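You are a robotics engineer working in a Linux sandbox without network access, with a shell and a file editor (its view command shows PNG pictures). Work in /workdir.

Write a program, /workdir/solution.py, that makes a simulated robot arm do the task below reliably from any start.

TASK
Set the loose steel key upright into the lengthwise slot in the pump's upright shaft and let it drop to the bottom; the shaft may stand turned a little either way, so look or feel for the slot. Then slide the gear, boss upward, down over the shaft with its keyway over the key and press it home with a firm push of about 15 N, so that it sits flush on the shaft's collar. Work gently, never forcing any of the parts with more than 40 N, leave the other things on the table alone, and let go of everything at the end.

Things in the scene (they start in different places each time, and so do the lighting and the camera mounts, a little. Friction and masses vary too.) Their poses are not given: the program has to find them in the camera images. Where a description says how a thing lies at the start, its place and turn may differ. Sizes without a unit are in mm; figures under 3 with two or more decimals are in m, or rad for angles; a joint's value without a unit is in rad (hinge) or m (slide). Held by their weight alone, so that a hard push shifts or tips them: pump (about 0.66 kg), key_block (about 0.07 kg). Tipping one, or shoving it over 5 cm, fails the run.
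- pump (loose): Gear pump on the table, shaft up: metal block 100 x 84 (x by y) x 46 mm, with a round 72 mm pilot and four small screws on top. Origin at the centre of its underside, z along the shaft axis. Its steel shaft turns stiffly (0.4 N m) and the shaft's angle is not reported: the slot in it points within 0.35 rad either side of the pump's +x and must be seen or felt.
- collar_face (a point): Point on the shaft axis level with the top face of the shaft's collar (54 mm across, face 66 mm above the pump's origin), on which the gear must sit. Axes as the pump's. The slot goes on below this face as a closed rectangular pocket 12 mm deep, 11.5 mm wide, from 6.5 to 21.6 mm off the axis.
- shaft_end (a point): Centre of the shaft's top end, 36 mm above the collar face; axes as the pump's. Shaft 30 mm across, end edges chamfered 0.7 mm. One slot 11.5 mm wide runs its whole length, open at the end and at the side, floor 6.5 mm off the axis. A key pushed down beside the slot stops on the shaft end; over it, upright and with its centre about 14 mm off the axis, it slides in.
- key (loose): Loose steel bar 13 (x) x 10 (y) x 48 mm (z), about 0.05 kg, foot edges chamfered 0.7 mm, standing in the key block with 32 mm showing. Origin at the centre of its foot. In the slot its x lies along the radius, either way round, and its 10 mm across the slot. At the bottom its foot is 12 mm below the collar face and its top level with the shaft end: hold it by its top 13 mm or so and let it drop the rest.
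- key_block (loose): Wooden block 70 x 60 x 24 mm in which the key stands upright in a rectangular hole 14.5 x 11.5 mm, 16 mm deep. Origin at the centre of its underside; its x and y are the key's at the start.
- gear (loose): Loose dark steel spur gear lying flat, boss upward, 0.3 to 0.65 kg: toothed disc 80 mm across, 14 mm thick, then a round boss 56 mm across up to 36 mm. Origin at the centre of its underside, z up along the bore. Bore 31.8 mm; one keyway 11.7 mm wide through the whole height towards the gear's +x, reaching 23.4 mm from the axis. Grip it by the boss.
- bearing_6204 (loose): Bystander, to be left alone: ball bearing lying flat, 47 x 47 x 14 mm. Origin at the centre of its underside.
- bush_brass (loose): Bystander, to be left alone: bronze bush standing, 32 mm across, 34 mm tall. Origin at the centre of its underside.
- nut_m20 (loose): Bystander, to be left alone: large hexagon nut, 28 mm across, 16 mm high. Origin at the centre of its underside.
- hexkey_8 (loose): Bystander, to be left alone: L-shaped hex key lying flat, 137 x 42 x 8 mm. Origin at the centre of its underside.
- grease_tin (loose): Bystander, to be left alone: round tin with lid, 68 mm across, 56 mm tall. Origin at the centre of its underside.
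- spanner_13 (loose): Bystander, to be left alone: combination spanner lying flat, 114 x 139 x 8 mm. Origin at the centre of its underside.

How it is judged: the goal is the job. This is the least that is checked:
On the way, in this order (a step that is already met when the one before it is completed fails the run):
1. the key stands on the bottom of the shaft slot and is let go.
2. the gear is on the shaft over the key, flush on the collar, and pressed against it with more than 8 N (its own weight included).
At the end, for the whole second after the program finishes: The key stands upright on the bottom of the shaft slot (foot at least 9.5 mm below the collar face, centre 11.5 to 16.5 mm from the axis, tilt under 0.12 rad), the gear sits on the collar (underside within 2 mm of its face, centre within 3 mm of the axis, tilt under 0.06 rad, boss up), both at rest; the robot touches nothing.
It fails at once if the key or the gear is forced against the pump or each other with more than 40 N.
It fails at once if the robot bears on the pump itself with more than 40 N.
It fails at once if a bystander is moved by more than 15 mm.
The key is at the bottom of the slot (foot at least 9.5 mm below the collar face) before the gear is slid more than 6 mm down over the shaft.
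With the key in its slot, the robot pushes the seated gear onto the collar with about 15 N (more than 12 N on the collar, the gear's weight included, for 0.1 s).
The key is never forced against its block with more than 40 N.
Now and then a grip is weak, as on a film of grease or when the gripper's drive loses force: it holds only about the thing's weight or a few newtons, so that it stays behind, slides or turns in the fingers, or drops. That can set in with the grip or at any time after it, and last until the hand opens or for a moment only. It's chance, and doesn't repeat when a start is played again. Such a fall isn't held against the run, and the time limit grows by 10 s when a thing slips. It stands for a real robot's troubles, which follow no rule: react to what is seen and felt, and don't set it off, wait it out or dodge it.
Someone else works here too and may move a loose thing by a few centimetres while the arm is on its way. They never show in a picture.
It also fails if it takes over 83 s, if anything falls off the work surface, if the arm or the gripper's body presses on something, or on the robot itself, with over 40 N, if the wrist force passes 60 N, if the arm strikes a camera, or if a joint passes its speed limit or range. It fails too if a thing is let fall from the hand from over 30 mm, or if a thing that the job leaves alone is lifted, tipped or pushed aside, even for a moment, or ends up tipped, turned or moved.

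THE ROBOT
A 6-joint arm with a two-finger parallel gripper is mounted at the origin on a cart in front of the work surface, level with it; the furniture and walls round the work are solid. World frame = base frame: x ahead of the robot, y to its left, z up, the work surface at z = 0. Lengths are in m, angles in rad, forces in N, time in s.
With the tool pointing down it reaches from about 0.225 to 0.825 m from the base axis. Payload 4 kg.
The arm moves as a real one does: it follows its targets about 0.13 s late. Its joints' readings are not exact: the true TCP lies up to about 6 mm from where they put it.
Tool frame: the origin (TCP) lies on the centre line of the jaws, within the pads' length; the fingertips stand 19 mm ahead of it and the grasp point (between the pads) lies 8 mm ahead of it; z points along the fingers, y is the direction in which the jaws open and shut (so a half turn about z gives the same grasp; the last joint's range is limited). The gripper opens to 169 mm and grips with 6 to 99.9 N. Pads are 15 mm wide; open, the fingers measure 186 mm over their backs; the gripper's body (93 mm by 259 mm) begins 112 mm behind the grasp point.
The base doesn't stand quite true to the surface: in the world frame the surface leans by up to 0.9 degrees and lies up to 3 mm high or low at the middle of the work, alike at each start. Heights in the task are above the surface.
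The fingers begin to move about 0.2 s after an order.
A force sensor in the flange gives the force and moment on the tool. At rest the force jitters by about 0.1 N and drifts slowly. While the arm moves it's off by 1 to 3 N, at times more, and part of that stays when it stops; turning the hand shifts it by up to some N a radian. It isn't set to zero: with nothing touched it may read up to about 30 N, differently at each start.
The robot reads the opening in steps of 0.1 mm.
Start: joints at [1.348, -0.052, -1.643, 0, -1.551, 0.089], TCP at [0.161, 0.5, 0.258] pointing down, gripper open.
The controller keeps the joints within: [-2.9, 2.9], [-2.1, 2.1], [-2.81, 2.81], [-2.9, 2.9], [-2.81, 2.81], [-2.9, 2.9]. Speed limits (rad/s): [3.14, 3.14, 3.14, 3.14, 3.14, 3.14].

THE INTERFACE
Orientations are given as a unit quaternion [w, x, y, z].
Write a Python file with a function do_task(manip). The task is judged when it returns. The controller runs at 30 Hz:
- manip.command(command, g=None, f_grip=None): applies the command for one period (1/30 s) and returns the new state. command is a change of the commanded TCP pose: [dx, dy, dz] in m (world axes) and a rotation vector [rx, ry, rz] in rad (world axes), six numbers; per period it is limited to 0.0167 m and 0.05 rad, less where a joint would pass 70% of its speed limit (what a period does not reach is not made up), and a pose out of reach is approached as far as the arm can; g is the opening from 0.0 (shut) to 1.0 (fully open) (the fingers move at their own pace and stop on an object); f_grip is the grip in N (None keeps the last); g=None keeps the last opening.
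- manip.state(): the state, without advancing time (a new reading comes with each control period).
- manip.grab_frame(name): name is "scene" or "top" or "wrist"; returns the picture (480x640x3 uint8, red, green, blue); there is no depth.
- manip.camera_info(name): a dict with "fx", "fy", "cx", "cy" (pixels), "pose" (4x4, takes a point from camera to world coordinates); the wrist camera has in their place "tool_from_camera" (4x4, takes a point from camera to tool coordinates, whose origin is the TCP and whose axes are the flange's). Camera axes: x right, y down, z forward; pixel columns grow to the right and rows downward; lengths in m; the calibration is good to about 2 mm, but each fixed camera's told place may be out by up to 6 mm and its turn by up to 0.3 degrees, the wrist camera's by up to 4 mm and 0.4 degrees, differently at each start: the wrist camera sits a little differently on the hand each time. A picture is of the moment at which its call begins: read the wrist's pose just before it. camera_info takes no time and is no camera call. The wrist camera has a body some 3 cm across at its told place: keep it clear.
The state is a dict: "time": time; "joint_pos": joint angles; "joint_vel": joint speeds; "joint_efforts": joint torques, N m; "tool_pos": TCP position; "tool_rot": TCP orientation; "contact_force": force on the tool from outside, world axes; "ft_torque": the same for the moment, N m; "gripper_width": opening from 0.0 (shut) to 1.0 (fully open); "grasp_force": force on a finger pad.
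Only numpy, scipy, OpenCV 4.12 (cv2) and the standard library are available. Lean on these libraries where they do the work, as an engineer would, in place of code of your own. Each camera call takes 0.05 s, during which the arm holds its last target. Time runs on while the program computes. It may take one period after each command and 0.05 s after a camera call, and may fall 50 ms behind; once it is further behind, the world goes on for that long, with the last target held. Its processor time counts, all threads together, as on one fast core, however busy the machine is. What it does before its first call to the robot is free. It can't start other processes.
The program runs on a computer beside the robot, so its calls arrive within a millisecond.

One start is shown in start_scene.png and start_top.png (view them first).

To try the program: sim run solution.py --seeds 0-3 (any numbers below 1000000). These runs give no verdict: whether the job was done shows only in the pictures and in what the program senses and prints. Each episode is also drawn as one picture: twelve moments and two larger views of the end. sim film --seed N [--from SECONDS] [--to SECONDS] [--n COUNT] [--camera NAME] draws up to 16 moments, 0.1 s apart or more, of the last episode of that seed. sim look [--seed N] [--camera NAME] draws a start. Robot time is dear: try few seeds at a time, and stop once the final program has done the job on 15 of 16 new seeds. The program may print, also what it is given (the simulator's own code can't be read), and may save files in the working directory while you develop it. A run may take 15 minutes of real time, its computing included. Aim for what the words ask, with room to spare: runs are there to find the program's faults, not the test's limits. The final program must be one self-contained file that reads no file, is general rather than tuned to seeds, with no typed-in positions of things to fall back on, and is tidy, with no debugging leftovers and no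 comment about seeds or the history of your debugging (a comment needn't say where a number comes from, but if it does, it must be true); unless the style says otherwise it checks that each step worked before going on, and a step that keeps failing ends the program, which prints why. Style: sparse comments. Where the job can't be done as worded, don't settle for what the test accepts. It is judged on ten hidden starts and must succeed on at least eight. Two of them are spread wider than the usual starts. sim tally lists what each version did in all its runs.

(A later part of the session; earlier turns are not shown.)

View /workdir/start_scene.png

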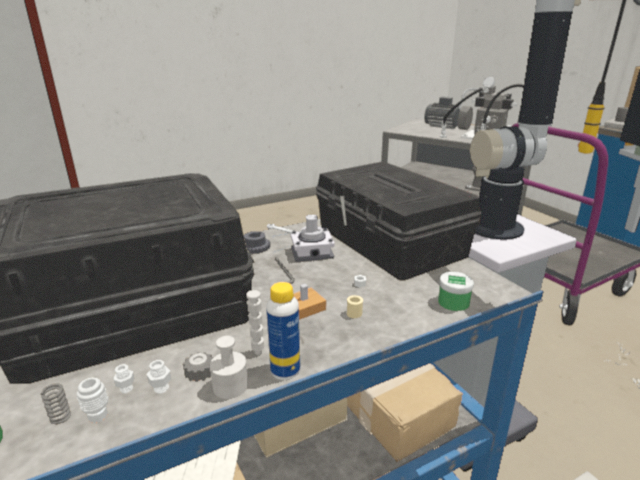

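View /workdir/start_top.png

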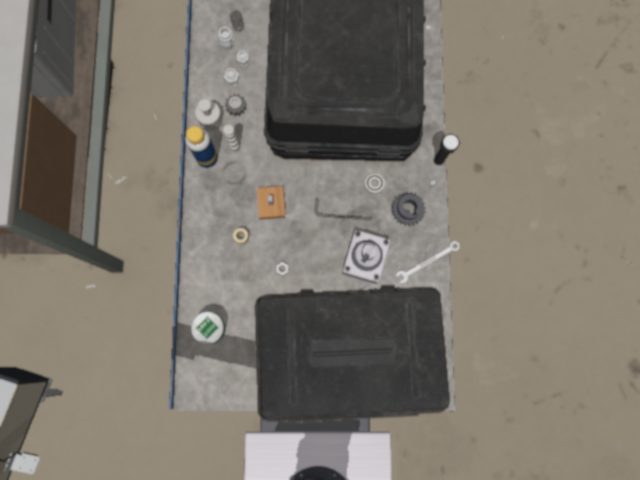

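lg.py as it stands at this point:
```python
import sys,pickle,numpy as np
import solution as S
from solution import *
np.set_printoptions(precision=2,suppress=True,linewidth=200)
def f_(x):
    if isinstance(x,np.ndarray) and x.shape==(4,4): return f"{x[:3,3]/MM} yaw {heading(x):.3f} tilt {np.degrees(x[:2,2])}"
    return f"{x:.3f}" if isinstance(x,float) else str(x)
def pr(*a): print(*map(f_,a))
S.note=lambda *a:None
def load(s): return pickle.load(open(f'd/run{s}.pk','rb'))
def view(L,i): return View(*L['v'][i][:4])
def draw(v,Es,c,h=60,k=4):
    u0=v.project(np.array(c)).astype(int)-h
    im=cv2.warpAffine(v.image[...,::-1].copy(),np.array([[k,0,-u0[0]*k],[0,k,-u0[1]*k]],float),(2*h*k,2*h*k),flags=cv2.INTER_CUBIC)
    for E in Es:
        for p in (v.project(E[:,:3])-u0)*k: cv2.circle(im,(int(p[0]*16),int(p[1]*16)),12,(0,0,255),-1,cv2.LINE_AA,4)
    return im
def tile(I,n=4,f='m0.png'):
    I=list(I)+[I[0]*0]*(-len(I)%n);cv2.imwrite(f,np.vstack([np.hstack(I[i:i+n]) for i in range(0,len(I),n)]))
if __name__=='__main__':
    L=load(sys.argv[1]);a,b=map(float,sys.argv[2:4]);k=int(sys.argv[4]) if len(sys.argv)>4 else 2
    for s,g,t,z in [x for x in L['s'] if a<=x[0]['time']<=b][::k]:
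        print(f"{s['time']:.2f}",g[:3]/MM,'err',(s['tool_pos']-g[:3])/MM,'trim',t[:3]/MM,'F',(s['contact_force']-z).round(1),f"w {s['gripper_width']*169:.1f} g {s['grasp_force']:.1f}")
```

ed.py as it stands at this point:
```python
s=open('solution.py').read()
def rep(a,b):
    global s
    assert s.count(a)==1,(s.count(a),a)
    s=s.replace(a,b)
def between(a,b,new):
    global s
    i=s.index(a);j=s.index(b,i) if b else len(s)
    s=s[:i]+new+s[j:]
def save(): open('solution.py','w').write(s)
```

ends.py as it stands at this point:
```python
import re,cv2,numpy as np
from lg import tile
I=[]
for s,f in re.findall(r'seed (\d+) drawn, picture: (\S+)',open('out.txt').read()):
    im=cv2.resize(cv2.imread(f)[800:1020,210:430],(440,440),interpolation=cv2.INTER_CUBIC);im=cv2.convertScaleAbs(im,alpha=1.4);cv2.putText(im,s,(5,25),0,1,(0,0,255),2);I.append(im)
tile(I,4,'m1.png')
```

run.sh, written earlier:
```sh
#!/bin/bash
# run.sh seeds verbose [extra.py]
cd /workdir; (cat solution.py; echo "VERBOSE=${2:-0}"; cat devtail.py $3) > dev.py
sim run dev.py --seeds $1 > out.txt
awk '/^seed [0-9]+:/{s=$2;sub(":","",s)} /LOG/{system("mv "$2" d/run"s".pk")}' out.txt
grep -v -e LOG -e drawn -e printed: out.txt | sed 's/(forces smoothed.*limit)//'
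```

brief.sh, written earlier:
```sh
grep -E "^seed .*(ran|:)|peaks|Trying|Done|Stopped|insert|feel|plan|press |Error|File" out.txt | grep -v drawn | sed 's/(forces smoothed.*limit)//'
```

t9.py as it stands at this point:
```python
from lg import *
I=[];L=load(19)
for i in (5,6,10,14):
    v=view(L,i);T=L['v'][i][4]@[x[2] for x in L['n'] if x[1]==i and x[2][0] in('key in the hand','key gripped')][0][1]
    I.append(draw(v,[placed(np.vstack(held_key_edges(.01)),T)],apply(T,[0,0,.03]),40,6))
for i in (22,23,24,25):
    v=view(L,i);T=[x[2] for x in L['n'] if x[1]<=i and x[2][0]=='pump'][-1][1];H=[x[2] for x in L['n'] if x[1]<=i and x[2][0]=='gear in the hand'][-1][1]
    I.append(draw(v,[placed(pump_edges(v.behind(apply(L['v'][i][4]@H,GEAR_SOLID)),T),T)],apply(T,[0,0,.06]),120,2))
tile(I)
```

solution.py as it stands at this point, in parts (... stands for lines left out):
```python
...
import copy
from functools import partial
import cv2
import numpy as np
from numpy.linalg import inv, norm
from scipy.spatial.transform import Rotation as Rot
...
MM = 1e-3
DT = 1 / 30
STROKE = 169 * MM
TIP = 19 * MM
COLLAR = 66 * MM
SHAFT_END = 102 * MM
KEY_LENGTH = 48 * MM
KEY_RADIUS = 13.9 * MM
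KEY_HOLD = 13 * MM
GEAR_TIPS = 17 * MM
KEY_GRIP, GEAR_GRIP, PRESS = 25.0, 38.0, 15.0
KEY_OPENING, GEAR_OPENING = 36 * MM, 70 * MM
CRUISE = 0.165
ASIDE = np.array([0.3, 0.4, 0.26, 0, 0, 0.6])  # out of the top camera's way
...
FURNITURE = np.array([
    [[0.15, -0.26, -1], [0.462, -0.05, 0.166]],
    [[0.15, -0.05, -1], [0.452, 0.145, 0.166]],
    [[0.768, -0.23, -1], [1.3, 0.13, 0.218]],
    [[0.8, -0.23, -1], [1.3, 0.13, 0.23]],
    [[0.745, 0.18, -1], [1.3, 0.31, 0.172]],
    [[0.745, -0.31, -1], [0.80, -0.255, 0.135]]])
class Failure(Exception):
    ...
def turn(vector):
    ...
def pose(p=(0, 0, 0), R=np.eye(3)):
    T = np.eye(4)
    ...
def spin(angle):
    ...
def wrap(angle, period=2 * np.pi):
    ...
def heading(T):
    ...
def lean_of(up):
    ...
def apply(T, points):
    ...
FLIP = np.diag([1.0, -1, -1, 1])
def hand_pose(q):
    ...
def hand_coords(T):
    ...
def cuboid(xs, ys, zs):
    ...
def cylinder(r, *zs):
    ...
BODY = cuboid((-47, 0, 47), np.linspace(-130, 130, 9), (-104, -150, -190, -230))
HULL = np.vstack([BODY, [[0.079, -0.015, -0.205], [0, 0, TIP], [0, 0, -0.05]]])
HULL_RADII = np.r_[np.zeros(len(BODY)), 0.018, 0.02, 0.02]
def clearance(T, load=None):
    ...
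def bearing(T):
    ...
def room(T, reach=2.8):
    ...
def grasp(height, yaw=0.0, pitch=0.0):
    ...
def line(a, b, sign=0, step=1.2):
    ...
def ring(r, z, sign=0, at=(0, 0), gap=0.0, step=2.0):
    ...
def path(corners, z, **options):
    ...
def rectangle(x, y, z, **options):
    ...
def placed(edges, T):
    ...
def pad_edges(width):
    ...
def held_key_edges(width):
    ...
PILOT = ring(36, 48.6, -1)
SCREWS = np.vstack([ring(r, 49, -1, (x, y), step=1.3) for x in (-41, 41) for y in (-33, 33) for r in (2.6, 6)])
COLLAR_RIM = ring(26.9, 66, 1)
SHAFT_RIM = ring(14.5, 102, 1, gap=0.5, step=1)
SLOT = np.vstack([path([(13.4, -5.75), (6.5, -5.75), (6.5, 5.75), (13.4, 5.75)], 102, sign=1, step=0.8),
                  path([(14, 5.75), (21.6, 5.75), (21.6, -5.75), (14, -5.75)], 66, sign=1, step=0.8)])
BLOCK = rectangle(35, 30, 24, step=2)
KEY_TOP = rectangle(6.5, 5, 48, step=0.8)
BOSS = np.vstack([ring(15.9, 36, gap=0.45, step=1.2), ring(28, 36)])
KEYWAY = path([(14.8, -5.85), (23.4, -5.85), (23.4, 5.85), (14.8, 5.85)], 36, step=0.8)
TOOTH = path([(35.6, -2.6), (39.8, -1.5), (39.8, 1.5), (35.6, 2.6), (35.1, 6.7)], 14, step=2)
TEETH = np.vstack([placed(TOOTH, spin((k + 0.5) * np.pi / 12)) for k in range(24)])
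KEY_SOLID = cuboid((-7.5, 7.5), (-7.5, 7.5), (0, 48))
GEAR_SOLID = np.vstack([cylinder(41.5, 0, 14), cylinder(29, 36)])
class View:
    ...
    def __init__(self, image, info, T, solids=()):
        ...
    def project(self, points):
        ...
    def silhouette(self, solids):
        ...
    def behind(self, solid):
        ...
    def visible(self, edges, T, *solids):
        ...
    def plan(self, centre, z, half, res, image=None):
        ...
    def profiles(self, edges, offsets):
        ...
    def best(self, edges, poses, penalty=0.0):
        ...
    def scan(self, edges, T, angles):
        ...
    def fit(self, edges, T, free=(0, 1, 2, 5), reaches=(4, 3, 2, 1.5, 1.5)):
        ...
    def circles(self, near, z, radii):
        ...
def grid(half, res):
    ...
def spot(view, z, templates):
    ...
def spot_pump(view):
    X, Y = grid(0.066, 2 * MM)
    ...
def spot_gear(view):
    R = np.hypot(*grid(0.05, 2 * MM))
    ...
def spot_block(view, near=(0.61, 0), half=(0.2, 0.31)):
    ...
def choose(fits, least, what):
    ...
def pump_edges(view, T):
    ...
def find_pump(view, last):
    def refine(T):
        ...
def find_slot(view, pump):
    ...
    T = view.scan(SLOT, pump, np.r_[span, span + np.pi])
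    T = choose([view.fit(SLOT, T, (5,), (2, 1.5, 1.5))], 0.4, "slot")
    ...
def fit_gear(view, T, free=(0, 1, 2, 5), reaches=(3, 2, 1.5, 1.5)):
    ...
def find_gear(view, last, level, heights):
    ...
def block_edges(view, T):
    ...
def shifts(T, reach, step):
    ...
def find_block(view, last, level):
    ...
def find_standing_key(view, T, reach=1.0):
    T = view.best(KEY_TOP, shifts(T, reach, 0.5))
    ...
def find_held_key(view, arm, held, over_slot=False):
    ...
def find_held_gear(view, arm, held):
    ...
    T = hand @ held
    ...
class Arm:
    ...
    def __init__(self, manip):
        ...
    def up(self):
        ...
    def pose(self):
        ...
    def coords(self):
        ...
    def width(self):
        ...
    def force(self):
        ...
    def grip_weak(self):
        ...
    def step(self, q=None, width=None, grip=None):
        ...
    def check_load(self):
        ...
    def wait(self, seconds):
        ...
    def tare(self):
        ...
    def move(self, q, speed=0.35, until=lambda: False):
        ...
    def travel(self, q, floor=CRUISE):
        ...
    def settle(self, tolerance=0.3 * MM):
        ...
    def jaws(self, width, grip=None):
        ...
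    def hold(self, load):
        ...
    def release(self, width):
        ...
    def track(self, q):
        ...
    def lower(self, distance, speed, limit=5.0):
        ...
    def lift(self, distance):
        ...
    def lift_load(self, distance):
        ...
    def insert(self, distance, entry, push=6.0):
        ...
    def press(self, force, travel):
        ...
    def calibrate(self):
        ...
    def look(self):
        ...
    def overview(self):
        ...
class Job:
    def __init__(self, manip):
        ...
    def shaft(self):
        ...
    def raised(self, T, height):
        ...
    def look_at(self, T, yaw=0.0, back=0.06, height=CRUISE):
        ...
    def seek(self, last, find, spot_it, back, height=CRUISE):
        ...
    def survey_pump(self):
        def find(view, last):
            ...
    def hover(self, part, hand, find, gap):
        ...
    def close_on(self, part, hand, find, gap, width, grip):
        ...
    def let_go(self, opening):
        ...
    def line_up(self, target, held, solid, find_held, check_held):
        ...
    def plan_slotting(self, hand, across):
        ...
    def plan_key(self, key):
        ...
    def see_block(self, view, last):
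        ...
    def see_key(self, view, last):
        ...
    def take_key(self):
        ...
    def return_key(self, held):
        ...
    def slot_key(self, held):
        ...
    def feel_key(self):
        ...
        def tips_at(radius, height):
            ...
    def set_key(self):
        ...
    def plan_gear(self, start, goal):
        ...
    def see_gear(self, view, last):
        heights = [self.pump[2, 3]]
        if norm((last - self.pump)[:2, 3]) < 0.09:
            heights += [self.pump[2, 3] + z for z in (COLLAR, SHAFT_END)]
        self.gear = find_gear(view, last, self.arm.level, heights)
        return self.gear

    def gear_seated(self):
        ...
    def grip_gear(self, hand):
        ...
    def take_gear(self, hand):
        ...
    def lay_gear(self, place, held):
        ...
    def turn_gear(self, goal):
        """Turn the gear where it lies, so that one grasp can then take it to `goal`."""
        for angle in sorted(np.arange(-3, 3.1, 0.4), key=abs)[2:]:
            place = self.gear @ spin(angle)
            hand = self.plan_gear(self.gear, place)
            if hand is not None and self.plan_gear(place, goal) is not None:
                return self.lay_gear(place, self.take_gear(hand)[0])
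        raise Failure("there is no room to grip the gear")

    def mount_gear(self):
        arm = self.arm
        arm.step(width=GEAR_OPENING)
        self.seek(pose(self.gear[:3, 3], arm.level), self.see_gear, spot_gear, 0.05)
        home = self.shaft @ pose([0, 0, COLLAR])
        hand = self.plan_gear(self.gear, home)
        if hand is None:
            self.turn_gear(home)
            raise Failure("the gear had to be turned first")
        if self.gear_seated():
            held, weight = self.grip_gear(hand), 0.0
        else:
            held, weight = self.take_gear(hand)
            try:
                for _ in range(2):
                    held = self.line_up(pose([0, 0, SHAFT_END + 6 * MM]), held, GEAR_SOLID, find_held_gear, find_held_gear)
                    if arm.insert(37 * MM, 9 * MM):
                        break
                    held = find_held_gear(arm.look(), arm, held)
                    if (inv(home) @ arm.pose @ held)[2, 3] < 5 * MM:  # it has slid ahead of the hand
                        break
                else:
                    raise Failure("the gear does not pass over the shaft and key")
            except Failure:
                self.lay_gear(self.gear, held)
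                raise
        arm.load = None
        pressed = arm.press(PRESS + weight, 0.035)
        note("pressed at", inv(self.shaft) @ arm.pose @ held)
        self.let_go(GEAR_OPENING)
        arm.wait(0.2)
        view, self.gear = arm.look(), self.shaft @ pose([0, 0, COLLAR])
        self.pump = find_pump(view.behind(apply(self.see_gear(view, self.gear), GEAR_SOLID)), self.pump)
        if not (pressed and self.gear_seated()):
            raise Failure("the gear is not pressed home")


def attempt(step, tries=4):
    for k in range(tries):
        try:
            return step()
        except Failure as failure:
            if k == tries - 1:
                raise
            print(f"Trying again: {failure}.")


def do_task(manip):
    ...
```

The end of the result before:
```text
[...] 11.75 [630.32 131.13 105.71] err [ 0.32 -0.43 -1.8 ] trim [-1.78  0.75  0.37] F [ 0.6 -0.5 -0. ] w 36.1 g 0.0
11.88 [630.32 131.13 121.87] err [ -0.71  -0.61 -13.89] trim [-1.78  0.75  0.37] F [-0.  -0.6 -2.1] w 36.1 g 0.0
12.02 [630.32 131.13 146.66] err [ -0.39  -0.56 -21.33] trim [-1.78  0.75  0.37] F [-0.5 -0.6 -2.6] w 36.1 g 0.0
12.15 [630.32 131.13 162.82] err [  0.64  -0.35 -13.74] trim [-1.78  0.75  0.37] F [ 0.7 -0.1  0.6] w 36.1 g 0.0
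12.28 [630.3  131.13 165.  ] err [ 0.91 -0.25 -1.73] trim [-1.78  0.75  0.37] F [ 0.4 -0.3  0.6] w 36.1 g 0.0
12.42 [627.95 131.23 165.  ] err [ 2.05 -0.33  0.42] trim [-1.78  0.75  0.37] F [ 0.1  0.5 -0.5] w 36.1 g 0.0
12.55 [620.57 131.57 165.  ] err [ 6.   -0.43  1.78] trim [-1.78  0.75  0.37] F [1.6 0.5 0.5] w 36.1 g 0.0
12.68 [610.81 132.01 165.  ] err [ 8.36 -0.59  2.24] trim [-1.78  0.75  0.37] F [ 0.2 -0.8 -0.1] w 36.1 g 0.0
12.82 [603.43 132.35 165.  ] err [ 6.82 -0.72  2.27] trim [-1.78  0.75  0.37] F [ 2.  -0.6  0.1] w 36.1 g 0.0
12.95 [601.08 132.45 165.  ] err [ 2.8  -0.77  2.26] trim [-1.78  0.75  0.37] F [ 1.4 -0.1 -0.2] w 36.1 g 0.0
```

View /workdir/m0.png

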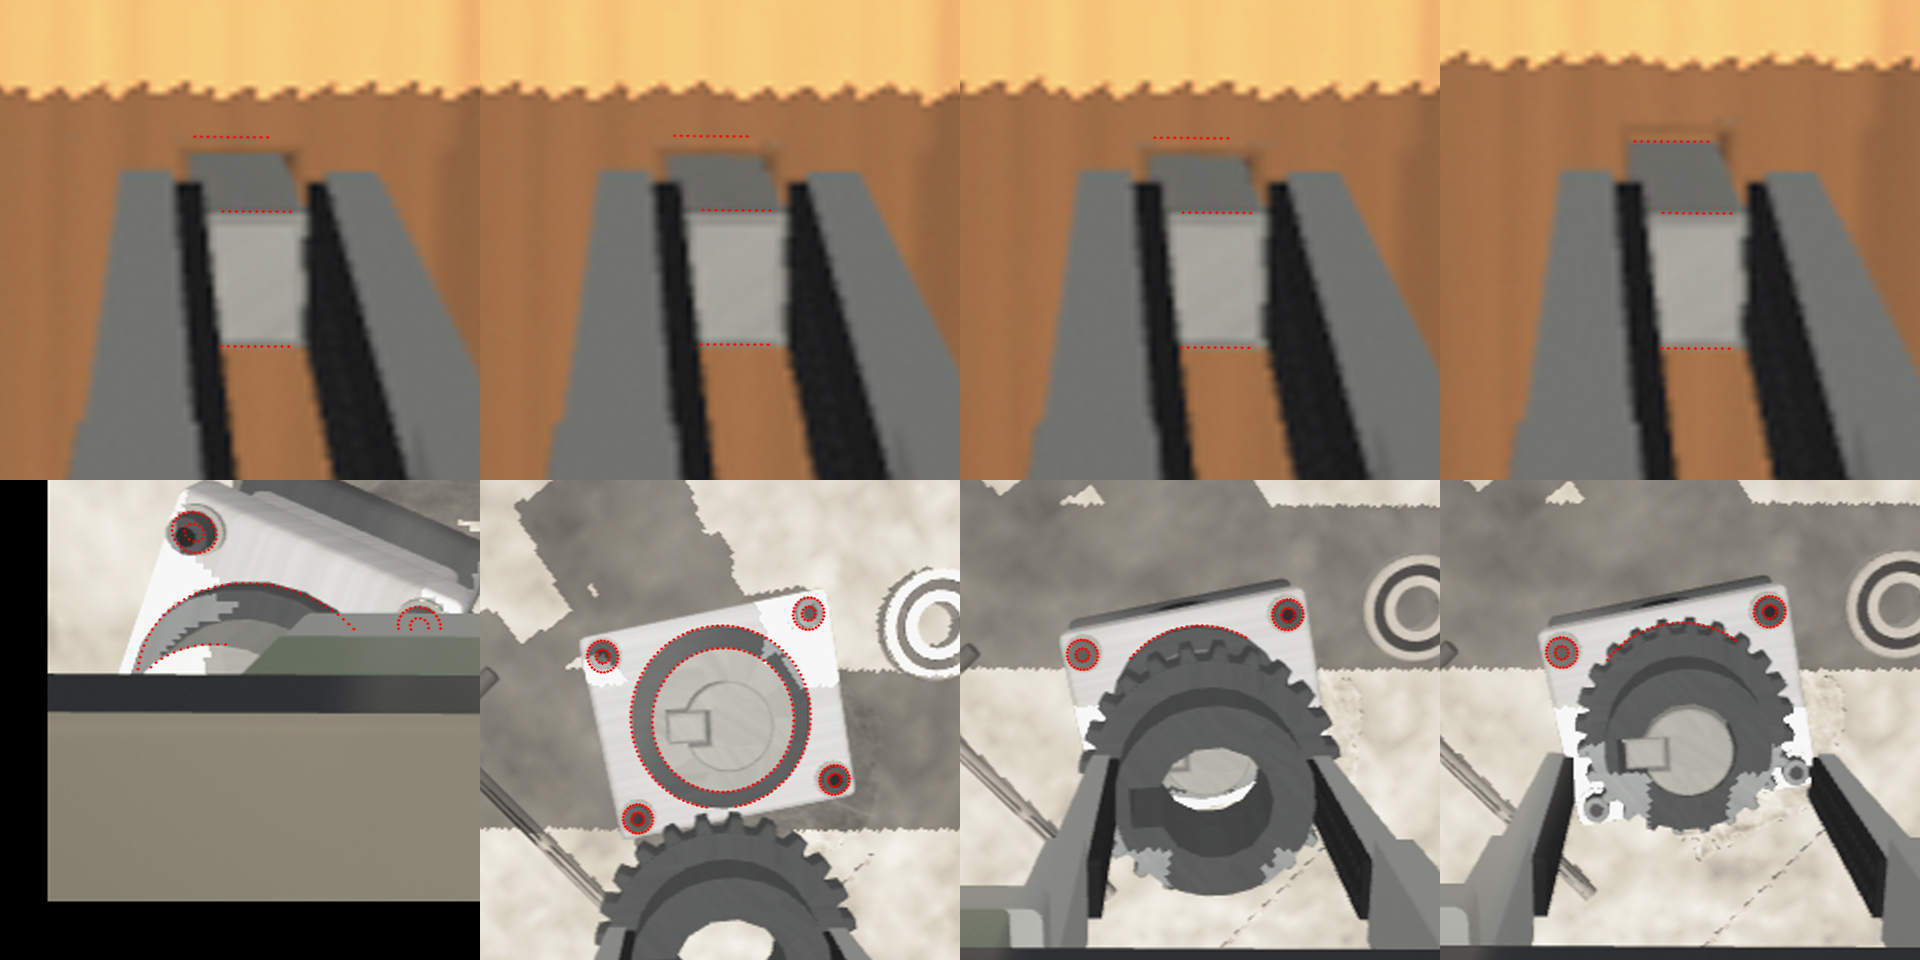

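```bash
cd /workdir; python3 lg.py 19 42.5 46.7 3; python3 lg.py 19 16.4 16.9 2; cat > wk.py <<'E'
from lg import *
import glob
for f in sorted(glob.glob('d/run*.pk')):
    L=pickle.load(open(f,'rb'));o=[];prev=0
    for s,*_ in L['s']:
        g,w=s['grasp_force'],s['gripper_width']*169
        if (9.5<w<10.1 or 54<w<56.5) and .3<g<18:o.append((round(s['time'],1),round(g,1)))
    if len(o)>3:print(f,len(o),o[0],o[3],o[-1])
E
python3 wk.py
```

```text
42.55 [600.97 -56.35 149.36] err [-0.52  0.91  0.  ] trim [-1.87  1.03 -0.46] F [-0.4  1.  -5. ] w 55.2 g 38.0
42.65 [600.66 -56.58 144.45] err [-0.22  0.84  4.81] trim [-1.87  1.03 -0.46] F [-1.1  1.  -4.6] w 55.2 g 38.0
42.75 [600.58 -56.65 143.08] err [1.67 0.37 4.49] trim [-1.87  1.03 -0.46] F [-1.1  0.9 -5.3] w 55.2 g 38.0
42.85 [600.58 -56.65 143.08] err [2.04 0.08 1.93] trim [-1.87  1.03 -0.46] F [-0.7  0.4 -5.7] w 55.2 g 38.0
42.95 [600.58 -56.65 143.08] err [ 0.36 -0.    0.85] trim [-1.87  1.03 -0.46] F [-0.5  0.8 -5. ] w 55.2 g 38.0
43.05 [600.58 -56.65 143.08] err [-0.17 -0.05  0.3 ] trim [-1.87  1.04 -0.59] F [ 0.   0.9 -5.6] w 55.2 g 38.0
43.15 [600.58 -56.65 143.08] err [-0.13 -0.1   0.  ] trim [-1.86  1.04 -0.61] F [-0.2  1.  -5.3] w 55.2 g 38.0
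43.25 [600.58 -56.65 143.08] err [-0.08 -0.11 -0.17] trim [-1.86  1.04 -0.61] F [-0.4  1.1 -5.2] w 55.2 g 38.0
43.35 [600.57 -56.63 142.08] err [ 0.01 -0.13  0.65] trim [-1.86  1.05 -0.61] F [-0.6  0.3  0.3] w 55.2 g 38.0
43.45 [600.57 -56.61 141.08] err [-0.02 -0.15  0.83] trim [-1.86  1.07 -0.61] F [-0.3  0.2 -0.1] w 55.2 g 38.0
43.55 [600.57 -56.59 140.08] err [-0.05 -0.18  0.81] trim [-1.85  1.09 -0.61] F [-0.2  0.   0.1] w 55.2 g 38.0
43.65 [600.56 -56.57 139.08] err [-0.05 -0.19  0.79] trim [-1.85  1.12 -0.61] F [-0.9 -0.4  0.2] w 55.2 g 38.0
43.75 [600.56 -56.55 138.09] err [-0.03 -0.21  0.78] trim [-1.84  1.14 -0.61] F [-0.7 -0.7  0.1] w 55.2 g 38.0
43.85 [600.55 -56.54 137.09] err [-0.02 -0.24  0.79] trim [-1.83  1.18 -0.61] F [ 0.1 -0.2 -0. ] w 55.2 g 38.0
43.95 [600.55 -56.52 136.09] err [-0.01 -0.26  0.79] trim [-1.83  1.21 -0.61] F [-0.6 -0.  -0.1] w 55.2 g 38.0
44.05 [600.55 -56.5  135.09] err [-0.   -0.28  0.8 ] trim [-1.83  1.25 -0.61] F [-0.8 -0.7  0.2] w 55.2 g 38.0
44.15 [600.54 -56.48 134.09] err [-0.01 -0.3   0.8 ] trim [-1.83  1.29 -0.61] F [-0.7 -0.2  0.4] w 55.2 g 38.0
44.25 [600.54 -56.46 133.09] err [-0.01 -0.32  0.8 ] trim [-1.83  1.33 -0.61] F [0.  0.4 0.2] w 55.2 g 38.0
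44.35 [600.53 -56.42 130.59] err [ 0.13 -0.38  2.29] trim [-1.83  1.38 -0.61] F [-0.1 -0.4  1.9] w 55.2 g 38.0
44.45 [600.52 -56.37 128.09] err [ 0.03 -0.26  2.45] trim [-1.85  1.42 -0.61] F [ 0.2 -0.7  0.2] w 55.1 g 38.0
44.55 [600.51 -56.33 125.59] err [-0.05 -0.09  2.54] trim [-1.84  1.45 -0.61] F [-0.3 -0.3  0.3] w 55.1 g 38.0
44.65 [600.5  -56.28 123.09] err [-0.02  0.06  2.56] trim [-1.84  1.45 -0.61] F [-1.1 -0.3  0.6] w 55.1 g 38.0
44.75 [600.49 -56.23 120.59] err [0.01 0.14 2.57] trim [-1.83  1.43 -0.61] F [-0.   0.4  0.2] w 55.1 g 38.0
44.85 [600.48 -56.19 118.09] err [0.02 0.17 2.58] trim [-1.83  1.4  -0.61] F [ 0.3 -0.6  0.8] w 55.1 g 38.0
44.95 [600.47 -56.14 115.59] err [0.03 0.15 2.59] trim [-1.84  1.36 -0.61] F [-0.1 -0.9  1.3] w 55.1 g 38.0
45.05 [600.46 -56.1  113.09] err [0.04 0.12 2.6 ] trim [-1.84  1.33 -0.61] F [-0.5 -0.9  0.3] w 55.1 g 38.0
45.15 [600.45 -56.05 110.59] err [0.04 0.09 2.6 ] trim [-1.84  1.31 -0.61] F [-1.1 -0.   0.7] w 55.1 g 38.0
45.25 [600.44 -56.   108.09] err [0.03 0.05 2.6 ] trim [-1.85  1.29 -0.61] F [ 0.5  0.4 -0.2] w 55.1 g 38.0
45.35 [600.44 -55.97 105.98] err [0.03 0.02 2.22] trim [-1.85  1.28 -0.61] F [ 0.2 -0.1  0.3] w 55.1 g 38.0
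45.45 [600.43 -55.96 105.78] err [-0.09 -0.02  0.62] trim [-1.85  1.27 -0.61] F [-0.7 -1.   3.9] w 55.1 g 38.0
45.55 [600.43 -55.95 104.88] err [ 0.14 -0.01  1.49] trim [-1.85  1.27 -0.61] F [-1.5 -0.8  5.8] w 55.1 g 38.0
45.65 [600.43 -55.93 103.98] err [ 0.21 -0.04  2.3 ] trim [-1.85  1.27 -0.61] F [-2.3 -0.6 10.9] w 55.1 g 38.0
45.75 [600.43 -55.92 103.3 ] err [ 0.41 -0.06  2.93] trim [-1.85  1.27 -0.61] F [-3.4 -0.3 15.1] w 55.1 g 38.0
45.85 [600.42 -55.91 102.94] err [ 0.42 -0.07  3.25] trim [-1.85  1.27 -0.61] F [-4.  -0.3 17.6] w 55.1 g 38.0
45.95 [600.42 -55.91 102.77] err [ 0.43 -0.07  3.4 ] trim [-1.85  1.27 -0.61] F [-4.8 -0.3 18.7] w 55.1 g 38.0
46.05 [600.42 -55.91 102.69] err [ 0.43 -0.07  3.47] trim [-1.85  1.27 -0.61] F [-4.9 -0.5 19.9] w 55.1 g 38.0
46.15 [600.42 -55.91 102.66] err [ 0.48 -0.09  3.5 ] trim [-1.85  1.27 -0.61] F [-5.  -0.4 19.8] w 55.1 g 38.0
46.25 [600.42 -55.9  102.63] err [ 0.48 -0.08  3.53] trim [-1.85  1.27 -0.61] F [-5.  -0.5 19.7] w 55.1 g 38.0
46.35 [600.43 -55.95 105.04] err [ 0.47 -0.04  1.12] trim [-1.85  1.27 -0.61] F [-4.7 -0.5 19.5] w 55.1 g 38.0
46.45 [600.44 -55.97 106.16] err [ 0.46 -0.02  0.  ] trim [-1.85  1.27 -0.61] F [-4.3 -0.4 19.2] w 55.1 g 38.0
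46.55 [600.44 -55.97 106.16] err [ 0.43 -0.02  0.01] trim [-1.85  1.27 -0.61] F [-2.9 -0.5 18.7] w 55.1 g 38.0
46.65 [600.44 -55.97 106.16] err [ 0.7  -0.01 -0.48] trim [-1.85  1.27 -0.61] F [0.4 0.6 3.5] w 57.9 g 0.0
16.42 [630.31 132.43  63.49] err [ 0.14 -0.44  0.43] trim [-1.78  0.83  0.18] F [-0.7  0.1  0.3] w 12.6 g 0.0
16.48 [630.31 132.43  63.49] err [ 0.17 -0.44  0.44] trim [-1.78  0.83  0.18] F [-0.8  0.2  0.1] w 9.7 g 25.0
16.55 [630.31 132.43  63.49] err [ 0.17 -0.44  0.44] trim [-1.78  0.83  0.18] F [-0.8  0.3  0.3] w 9.7 g 25.0
16.67 [630.31 132.43  63.66] err [ 0.17 -0.45  0.27] trim [-1.78  0.83  0.18] F [-1.   0.1  0.4] w 9.9 g 9.5
16.73 [630.48 131.98  63.93] err [-0.  0.  0.] trim [-1.78  0.83  0.18] F [-0.6  0.2  0.3] w 9.9 g 6.6
16.80 [630.48 131.98  63.93] err [-0.  0. -0.] trim [-1.78  0.83  0.18] F [-1.   0.3  0.2] w 9.9 g 6.5
d/run19.pk 24 (10.3, 6.0) (10.4, 1.7) (17.1, 6.5)
d/run4.pk 131 (8.3, 6.0) (8.4, 6.0) (12.6, 0.5)
d/run6.pk 194 (8.3, 16.3) (8.4, 15.5) (15.0, 15.4)
d/run7.pk 12 (7.9, 8.0) (8.0, 3.9) (8.3, 3.8)
d/runly.pk 131 (8.3, 6.0) (8.4, 6.0) (12.6, 0.5)
d/runly2.pk 41 (8.0, 14.3) (8.1, 7.6) (9.3, 7.6)
```

```bash
cd /workdir; cat > e5.py <<'E'
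from ed import *
between("    def mount_gear(","def attempt(",'''    def gear_gap(self, held):
        """The held gear's pose in the hand, seen afresh, and its height above the collar."""
        held = find_held_gear(self.arm.look(), self.arm, held)
        return held, (inv(self.shaft) @ self.arm.pose @ held)[2, 3] - COLLAR

    def slide_gear_on(self, held):
        target = pose([0, 0, SHAFT_END + 6 * MM])
        try:
            for _ in range(2):
                held = self.line_up(target, held, GEAR_SOLID, find_held_gear, find_held_gear)
                self.arm.insert(37 * MM, 9 * MM)
                held, gap = self.gear_gap(held)
                if gap < 9 * MM:
                    return held
            raise Failure("the gear does not pass over the shaft and key")
        except Failure:
            self.lay_gear(self.gear, held)
            raise

    def press_gear(self, held, weight):
        arm = self.arm
        arm.load = None
        try:
            pressed = arm.press(PRESS + weight, 0.03)
            gap = self.gear_gap(held)[1]
            note("press gap", gap)
        finally:
            self.let_go(GEAR_OPENING)
            self.gear = self.shaft @ pose([0, 0, COLLAR])
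        arm.wait(0.2)
        self.see_gear(arm.look(), self.gear)
        if not (pressed and gap < 2.5 * MM and self.gear_seated()):
            raise Failure("the gear is not pressed home")

    def mount_gear(self):
        self.arm.step(width=GEAR_OPENING)
        self.seek(pose(self.gear[:3, 3], self.arm.level), self.see_gear, spot_gear, 0.05)
        home = self.shaft @ pose([0, 0, COLLAR])
        hand = self.plan_gear(self.gear, home)
        if hand is None:
            hand = self.turn_gear(home)
        if self.gear_seated():
            self.press_gear(self.grip_gear(hand), 0.0)
        else:
            held, weight = self.take_gear(hand)
            self.press_gear(self.slide_gear_on(held), weight)


''')
rep('''so that one grasp can then take it to `goal`."""''','''so that one grasp can then take it to `goal`; that grasp."""''')
rep('''            if hand is not None and self.plan_gear(place, goal) is not None:
                return self.lay_gear(place, self.take_gear(hand)[0])
''','''            onward = None if hand is None else self.plan_gear(place, goal)
            if onward is not None:
                self.lay_gear(place, self.take_gear(hand)[0])
                return onward
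''')
rep('''        self.gear = find_gear(view, last, self.arm.level, heights)
''','''        self.gear = find_gear(view, last, self.arm.level, heights)
        if norm((self.gear - self.pump)[:2, 3]) < 0.03:
            self.pump = find_pump(view.behind(apply(self.gear, GEAR_SOLID)), self.pump)
''')
rep("tries=4","tries=5")
save()
E
python3 e5.py
cat > xA.py <<'E'
_lu=Job.line_up
def lu(s,target,held,solid,*a):
    return _lu(s,pose([0,.0024,0])@target if solid is KEY_SOLID else pose([.001,0,0])@target@spin(.1),held,solid,*a)
Job.line_up=lu
E
cat > xB.py <<'E'
_lu=Job.line_up;_c=[0]
def lu(s,target,held,solid,*a):
    if solid is GEAR_SOLID and not _c[0]:
        _c[0]=1;s.arm.lift(.09);s.arm.step(width=.06);s.arm.wait(.4);s.arm.step(width=0)
    return _lu(s,pose([.0035,0,0])@target if solid is KEY_SOLID else target,held,solid,*a)
Job.line_up=lu
E
cat > xC.py <<'E'
_c=[0,0]
Job.plan_key=lambda s,key:(1 if heading(key)<0 else 3,grasp(KEY_LENGTH-KEY_HOLD))
_lu=Job.line_up
def lu(s,*a):
    h=_lu(s,*a)
    if not _c[0]:
        _c[0]=1;raise Failure('test')
    return h
Job.line_up=lu
_pg=Job.plan_gear
def pg(s,*a):
    _c[1]+=1
    return None if _c[1]==1 else _pg(s,*a)
Job.plan_gear=pg
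E
cat > xD.py <<'E'
_lu=Job.line_up;_c=[0]
def lu(s,target,held,solid,*a):
    _c[0]+=1
    h=_lu(s,target@spin(.2) if _c[0]==2 else target,held,solid,*a)
    s.arm.step(width=s.arm.width+.002);s.arm.wait(.4);s.arm.step(width=0)
    return h
Job.line_up=lu
E
for t in "5 A" "10 B" "11 C" "4 D"; do set -- $t; ./run.sh $1 1 x$2.py >/dev/null; cp out.txt out$2.txt; sh brief.sh; done; cat out[A-D].txt > out.txt; python3 ends.py
```

View /workdir/m1.png

```text
seed 5: ran (54.19 s, 0.12 s of it while the program computed)
  peaks : {'wrist_N': 15.91, 'joint_speed': 0.5}
      5.2 v3 plan key 0 [ 616.97 -126.9    58.53] yaw -0.129 tilt [-0.38  1.  ] 0.0648
    Trying again: the grip on the key is weak.
     11.3 v7 plan key 0 [ 617.03 -126.92   58.8 ] yaw -0.129 tilt [-0.38  1.  ] 0.0649
     24.1 v12 insert 0.0358 0.0362 2.5667 [-0.55 -1.38 -0.14]
     24.1 v13 stuck? 1.0000 0.2727
     26.9 v14 feel 0.0007
     29.1 v15 plan gear [623.64 206.94  38.66] yaw 0.004 tilt [-0.38  1.  ] 0.0643
    Trying again: the grip on the gear is weak.
     36.7 v19 plan gear [624.   206.99  38.07] yaw -0.028 tilt [-0.38  1.  ] 0.0634
     49.8 v24 insert 0.0364 0.0370 0.0000 [ 0.12 -1.24  1.18]
     51.3 v25 press 0.0090 [-2.97 -1.31 20.18]
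     51.4 v26 press gap -0.0013
    Done: the key is in its slot and the gear is pressed home.
seed 10: ran (56.57 s, 0.08 s of it while the program computed)
  peaks : {'wrist_N': 15.57, 'joint_speed': 0.47}
      6.1 v3 plan key 0 [ 587.4  -159.06   59.29] yaw -0.027 tilt [-0.48  1.09] 0.0766
     16.4 v8 insert 0.0360 0.0364 0.0000 [-0.1  -0.32 -0.4 ]
     16.4 v9 stuck? 1.0000 0.4545
     18.7 v10 feel 0.0117
     25.0 v11 feel 0.0004
     26.9 v12 plan gear [623.1  138.81  37.24] yaw -1.831 tilt [-0.48  1.09] 0.0180
    Trying again: the part slipped out of the fingers.
     38.8 v16 plan gear [623.02 137.8   37.04] yaw -1.828 tilt [-0.48  1.09] 0.0180
     52.1 v21 insert 0.0364 0.0370 0.0000 [ 0.06 -0.81  0.18]
     53.7 v22 press 0.0095 [-3.83  0.24 19.3 ]
     53.9 v23 press gap -0.0012
    Done: the key is in its slot and the gear is pressed home.
seed 11: ran (77.13 s, 0.08 s of it while the program computed)
  peaks : {'wrist_N': 17.11, 'joint_speed': 0.53}
      6.2 v3 plan key 3 [ 629.45 -180.08   59.81] yaw -1.123 tilt [-0.69  0.34] -0.0008
     24.1 v10 insert 0.0135 0.0140 0.0000 [-0.25  0.21 -0.5 ]
    Trying again: test.
     27.6 v11 plan key 3 [ 629.43 -179.97   59.1 ] yaw -1.121 tilt [-0.69  0.34] -0.0007
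     41.0 v16 insert 0.0363 0.0369 0.0000 [ 0.1  -0.02  0.46]
     41.0 v17 stuck? 0.8182 0.4091
     45.1 v18 feel 0.0118
     50.8 v19 feel 0.0119
     56.5 v20 feel 0.0118
    Trying again: the key does not drop to the bottom of the slot.
     62.8 v21 plan key 3 [ 628.82 -179.24   59.18] yaw -1.119 tilt [-0.69  0.34] -0.0001
    Trying again: the key is not to be seen.
     68.0 v23 plan key 3 [ 628.77 -179.38   59.12] yaw -1.121 tilt [-0.69  0.34] -0.0001
    Trying again: the key is not to be seen.
     73.1 v25 plan key 3 [ 628.76 -179.37   59.18] yaw -1.121 tilt [-0.69  0.34] -0.0000
    Stopped: the key is not to be seen.
seed 4: ran (44.93 s, 0.27 s of it while the program computed)
  peaks : {'wrist_N': 16.23, 'joint_speed': 0.48}
      6.2 v3 plan key 0 [ 609.9  -181.75   58.48] yaw -0.086 tilt [-0.38  0.84] 0.0710
     18.4 v9 feel 0.0009
     20.3 v10 plan gear [612.85 171.15  38.84] yaw -0.058 tilt [-0.38  0.84] 0.0698
    Trying again: the part slipped out of the fingers.
     37.6 v16 plan gear [646.36  45.51 101.52] yaw -0.012 tilt [-0.38  0.84] 0.0609
     42.0 v17 press 0.0051 [-2.59 -0.11 14.75]
     42.1 v18 press gap -0.0009
    Done: the key is in its slot and the gear is pressed home.
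```

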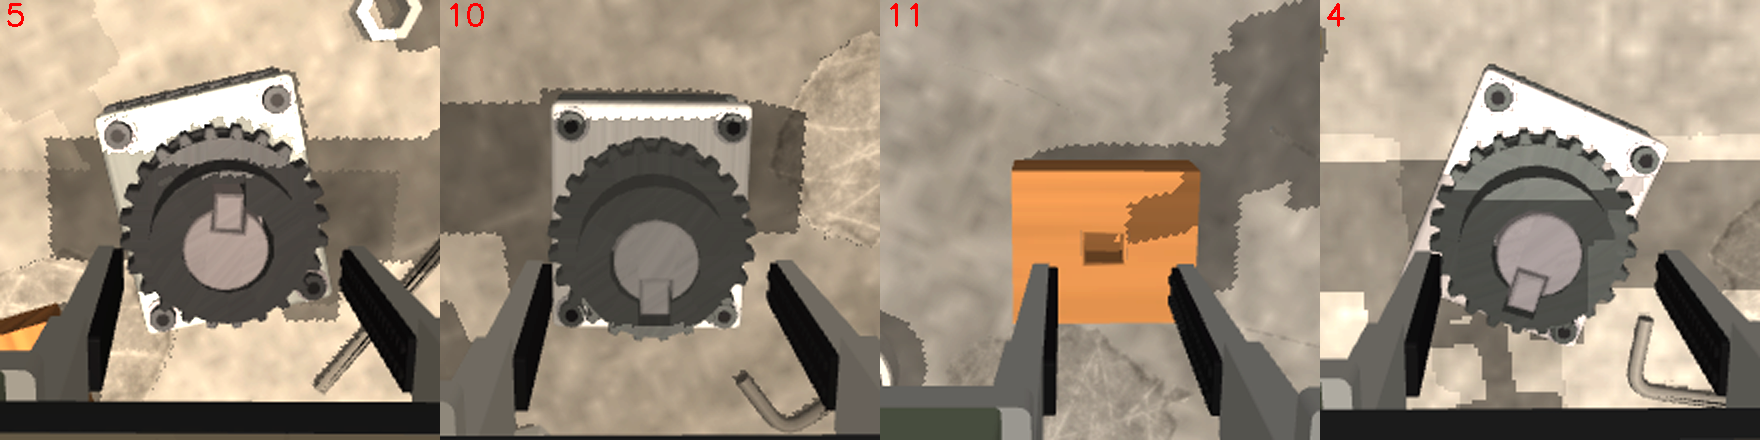

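```bash
cd /workdir; cut -c1-110 outC.txt | sed -n 20,45p; python3 lg.py 11 47 49.3 4; cat > t9.py <<'E'
from lg import *
I=[];L=load(11)
for i in (2,13,14,15,16,17,18,20):
    v=view(L,i);T=[x[2] for x in L['n'] if x[1]<=i and x[2][0]=='pump'][-1][1]
    E=[]
    if i>2:H=L['v'][i][4]@[x[2] for x in L['n'] if x[1]<=i and x[2][0] in('key in the hand','key gripped')][-1][1];E=[placed(np.vstack(held_key_edges(.013)),H)]
    I.append(draw(v,E if i<18 else [],apply(H,[0,0,.03]) if i in(13,14,15) else apply(T,[0,0,.1]),48,5))
tile(I)
E
python3 t9.py
```

View /workdir/m0.png

```text
     24.1 v10 insert 0.0135 0.0140 0.0000 [-0.25  0.21 -0.5 ]
    Trying again: test.
     27.6 v11 key block [ 628.69 -179.6    -2.89] yaw 0.450 tilt [ 0.69 -0.34] 1.0000
     27.6 v11 plan key 3 [ 629.43 -179.97   59.1 ] yaw -1.121 tilt [-0.69  0.34] -0.0007
     30.2 v12 key block [ 628.64 -179.3    -2.65] yaw 0.449 tilt [ 0.69 -0.34] 0.9926
     30.2 v12 key [ 629.65 -179.35    5.33] yaw 0.449 tilt [ 0.69 -0.34] 0.9821
     31.7 v13 key gripped [-0.46  0.   53.82] yaw -0.000 tilt [-0.  0.]
     32.6 v14 key in the hand [-1.16  0.   53.65] yaw -0.000 tilt [ 0.96 -0.  ] 1.0000
     36.3 v15 key in the hand [-1.43  0.   54.53] yaw -0.000 tilt [ 1.32 -0.  ] 0.8235
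     36.3 v15 pump [583.78   6.79  -1.11] yaw -0.468 tilt [ 0.69 -0.34] 0.9720
     37.3 v16 key in the hand [-1.43 -0.   54.53] yaw -0.000 tilt [ 1.32 -0.  ] 0.6364
     37.3 v16 pump [583.51   6.44  -0.5 ] yaw -0.469 tilt [ 0.69 -0.34] 0.9344
     41.0 v16 insert 0.0363 0.0369 0.0000 [ 0.1  -0.02  0.46]
     41.0 v17 stuck? 0.8182 0.4091
     44.3 v18 pump [582.79   7.02  -0.96] yaw -0.468 tilt [ 0.69 -0.34] 0.9052
     45.1 v18 feel 0.0118
     50.0 v19 pump [582.8    6.99  -0.95] yaw -0.468 tilt [ 0.69 -0.34] 0.8966
     50.8 v19 feel 0.0119
     55.7 v20 pump [582.85   6.98  -0.84] yaw -0.468 tilt [ 0.69 -0.34] 0.9195
     56.5 v20 feel 0.0118
    Trying again: the key does not drop to the bottom of the slot.
     62.8 v21 key block [ 628.07 -178.87   -2.81] yaw 0.452 tilt [ 0.69 -0.34] 1.0000
     62.8 v21 plan key 3 [ 628.82 -179.24   59.18] yaw -1.119 tilt [-0.69  0.34] -0.0001
     65.4 v22 key block [ 627.97 -178.72   -2.69] yaw 0.451 tilt [ 0.69 -0.34] 0.9927
     65.4 v22 key [ 628.46 -178.66    5.3 ] yaw 0.451 tilt [ 0.69 -0.34] 0.2857
    Trying again: the key is not to be seen.
47.02 [552.28  34.14  90.58] err [-0.11 -0.33  3.09] trim [-1.97  0.99  0.06] F [ 0.2 -1.2  0.1] w 0.4 g 0.0
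47.15 [552.29  34.14  90.58] err [-0.23 -0.33  0.51] trim [-1.92  1.05  0.06] F [0.2 0.3 0.8] w 0.4 g 0.0
47.28 [552.47  33.98  90.58] err [-0.21 -0.14  0.32] trim [-1.92  1.05  0.06] F [ 0.3 -0.7  1.1] w 0.4 g 0.0
47.42 [553.18  33.35  90.56] err [-0.98  0.47  0.02] trim [-1.92  1.05  0.06] F [ 0.1 -0.4  0.9] w 0.4 g 0.0
47.55 [554.5   32.2   90.54] err [-2.53  1.01 -0.96] trim [-1.92  1.05  0.06] F [0.2 0.2 1.1] w 0.4 g 0.0
47.68 [556.28  30.64  90.51] err [-3.    1.36 -1.15] trim [-1.92  1.05  0.06] F [ 0.3 -0.   0.5] w 0.4 g 0.0
47.82 [558.22  28.94  90.48] err [-2.31  1.56 -0.45] trim [-1.92  1.05  0.06] F [0.2 0.1 0.3] w 0.4 g 0.0
47.95 [560.    27.38  90.45] err [-1.63  1.47 -0.05] trim [-1.92  1.05  0.06] F [ 0.4  0.3 -0. ] w 0.4 g 0.0
48.08 [561.32  26.23  90.42] err [-0.93  1.14  0.12] trim [-1.92  1.05  0.06] F [ 0.3 -0.3 -0.3] w 0.4 g 0.0
48.22 [562.03  25.6   90.41] err [-0.56  0.66  0.18] trim [-1.92  1.05  0.06] F [ 0.3 -0.  -0.2] w 0.4 g 0.0
48.35 [562.21  25.45  90.41] err [-0.18  0.25  0.22] trim [-1.92  1.05  0.06] F [-0.4 -0.1  0.7] w 0.4 g 0.0
48.48 [562.22  25.44  90.41] err [-0.1   0.12  0.22] trim [-1.92  1.05  0.06] F [-0.1  0.5  0.6] w 0.4 g 0.1
48.62 [562.22  25.44  90.41] err [-0.09  0.11  0.23] trim [-1.92  1.05  0.06] F [-0.   0.4  0.6] w 0.4 g 0.1
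48.75 [561.43  26.13  90.42] err [ 0.69 -0.57  0.22] trim [-1.92  1.05  0.06] F [-0.5  0.2  0.5] w 0.4 g 0.1
48.88 [556.92  30.08  90.5 ] err [ 4.64 -4.13  0.53] trim [-1.92  1.05  0.06] F [ 0.6 -0.4  0.4] w 0.4 g 0.0
49.02 [556.82  30.17  92.57] err [ 1.55 -1.94 -1.49] trim [-1.92  1.05  0.06] F [ 0.4 -0.8 -0.4] w 0.4 g 0.0
49.15 [557.    30.09 107.4 ] err [ -0.92  -0.05 -13.5 ] trim [-1.92  1.05  0.06] F [ 1.3 -0.9 -2.1] w 0.4 g 0.0
49.28 [557.25  29.96 128.51] err [ -3.08  -0.03 -19.8 ] trim [-1.92  1.05  0.06] F [-0.8  0.3  0.1] w 0.4 g 0.0
```

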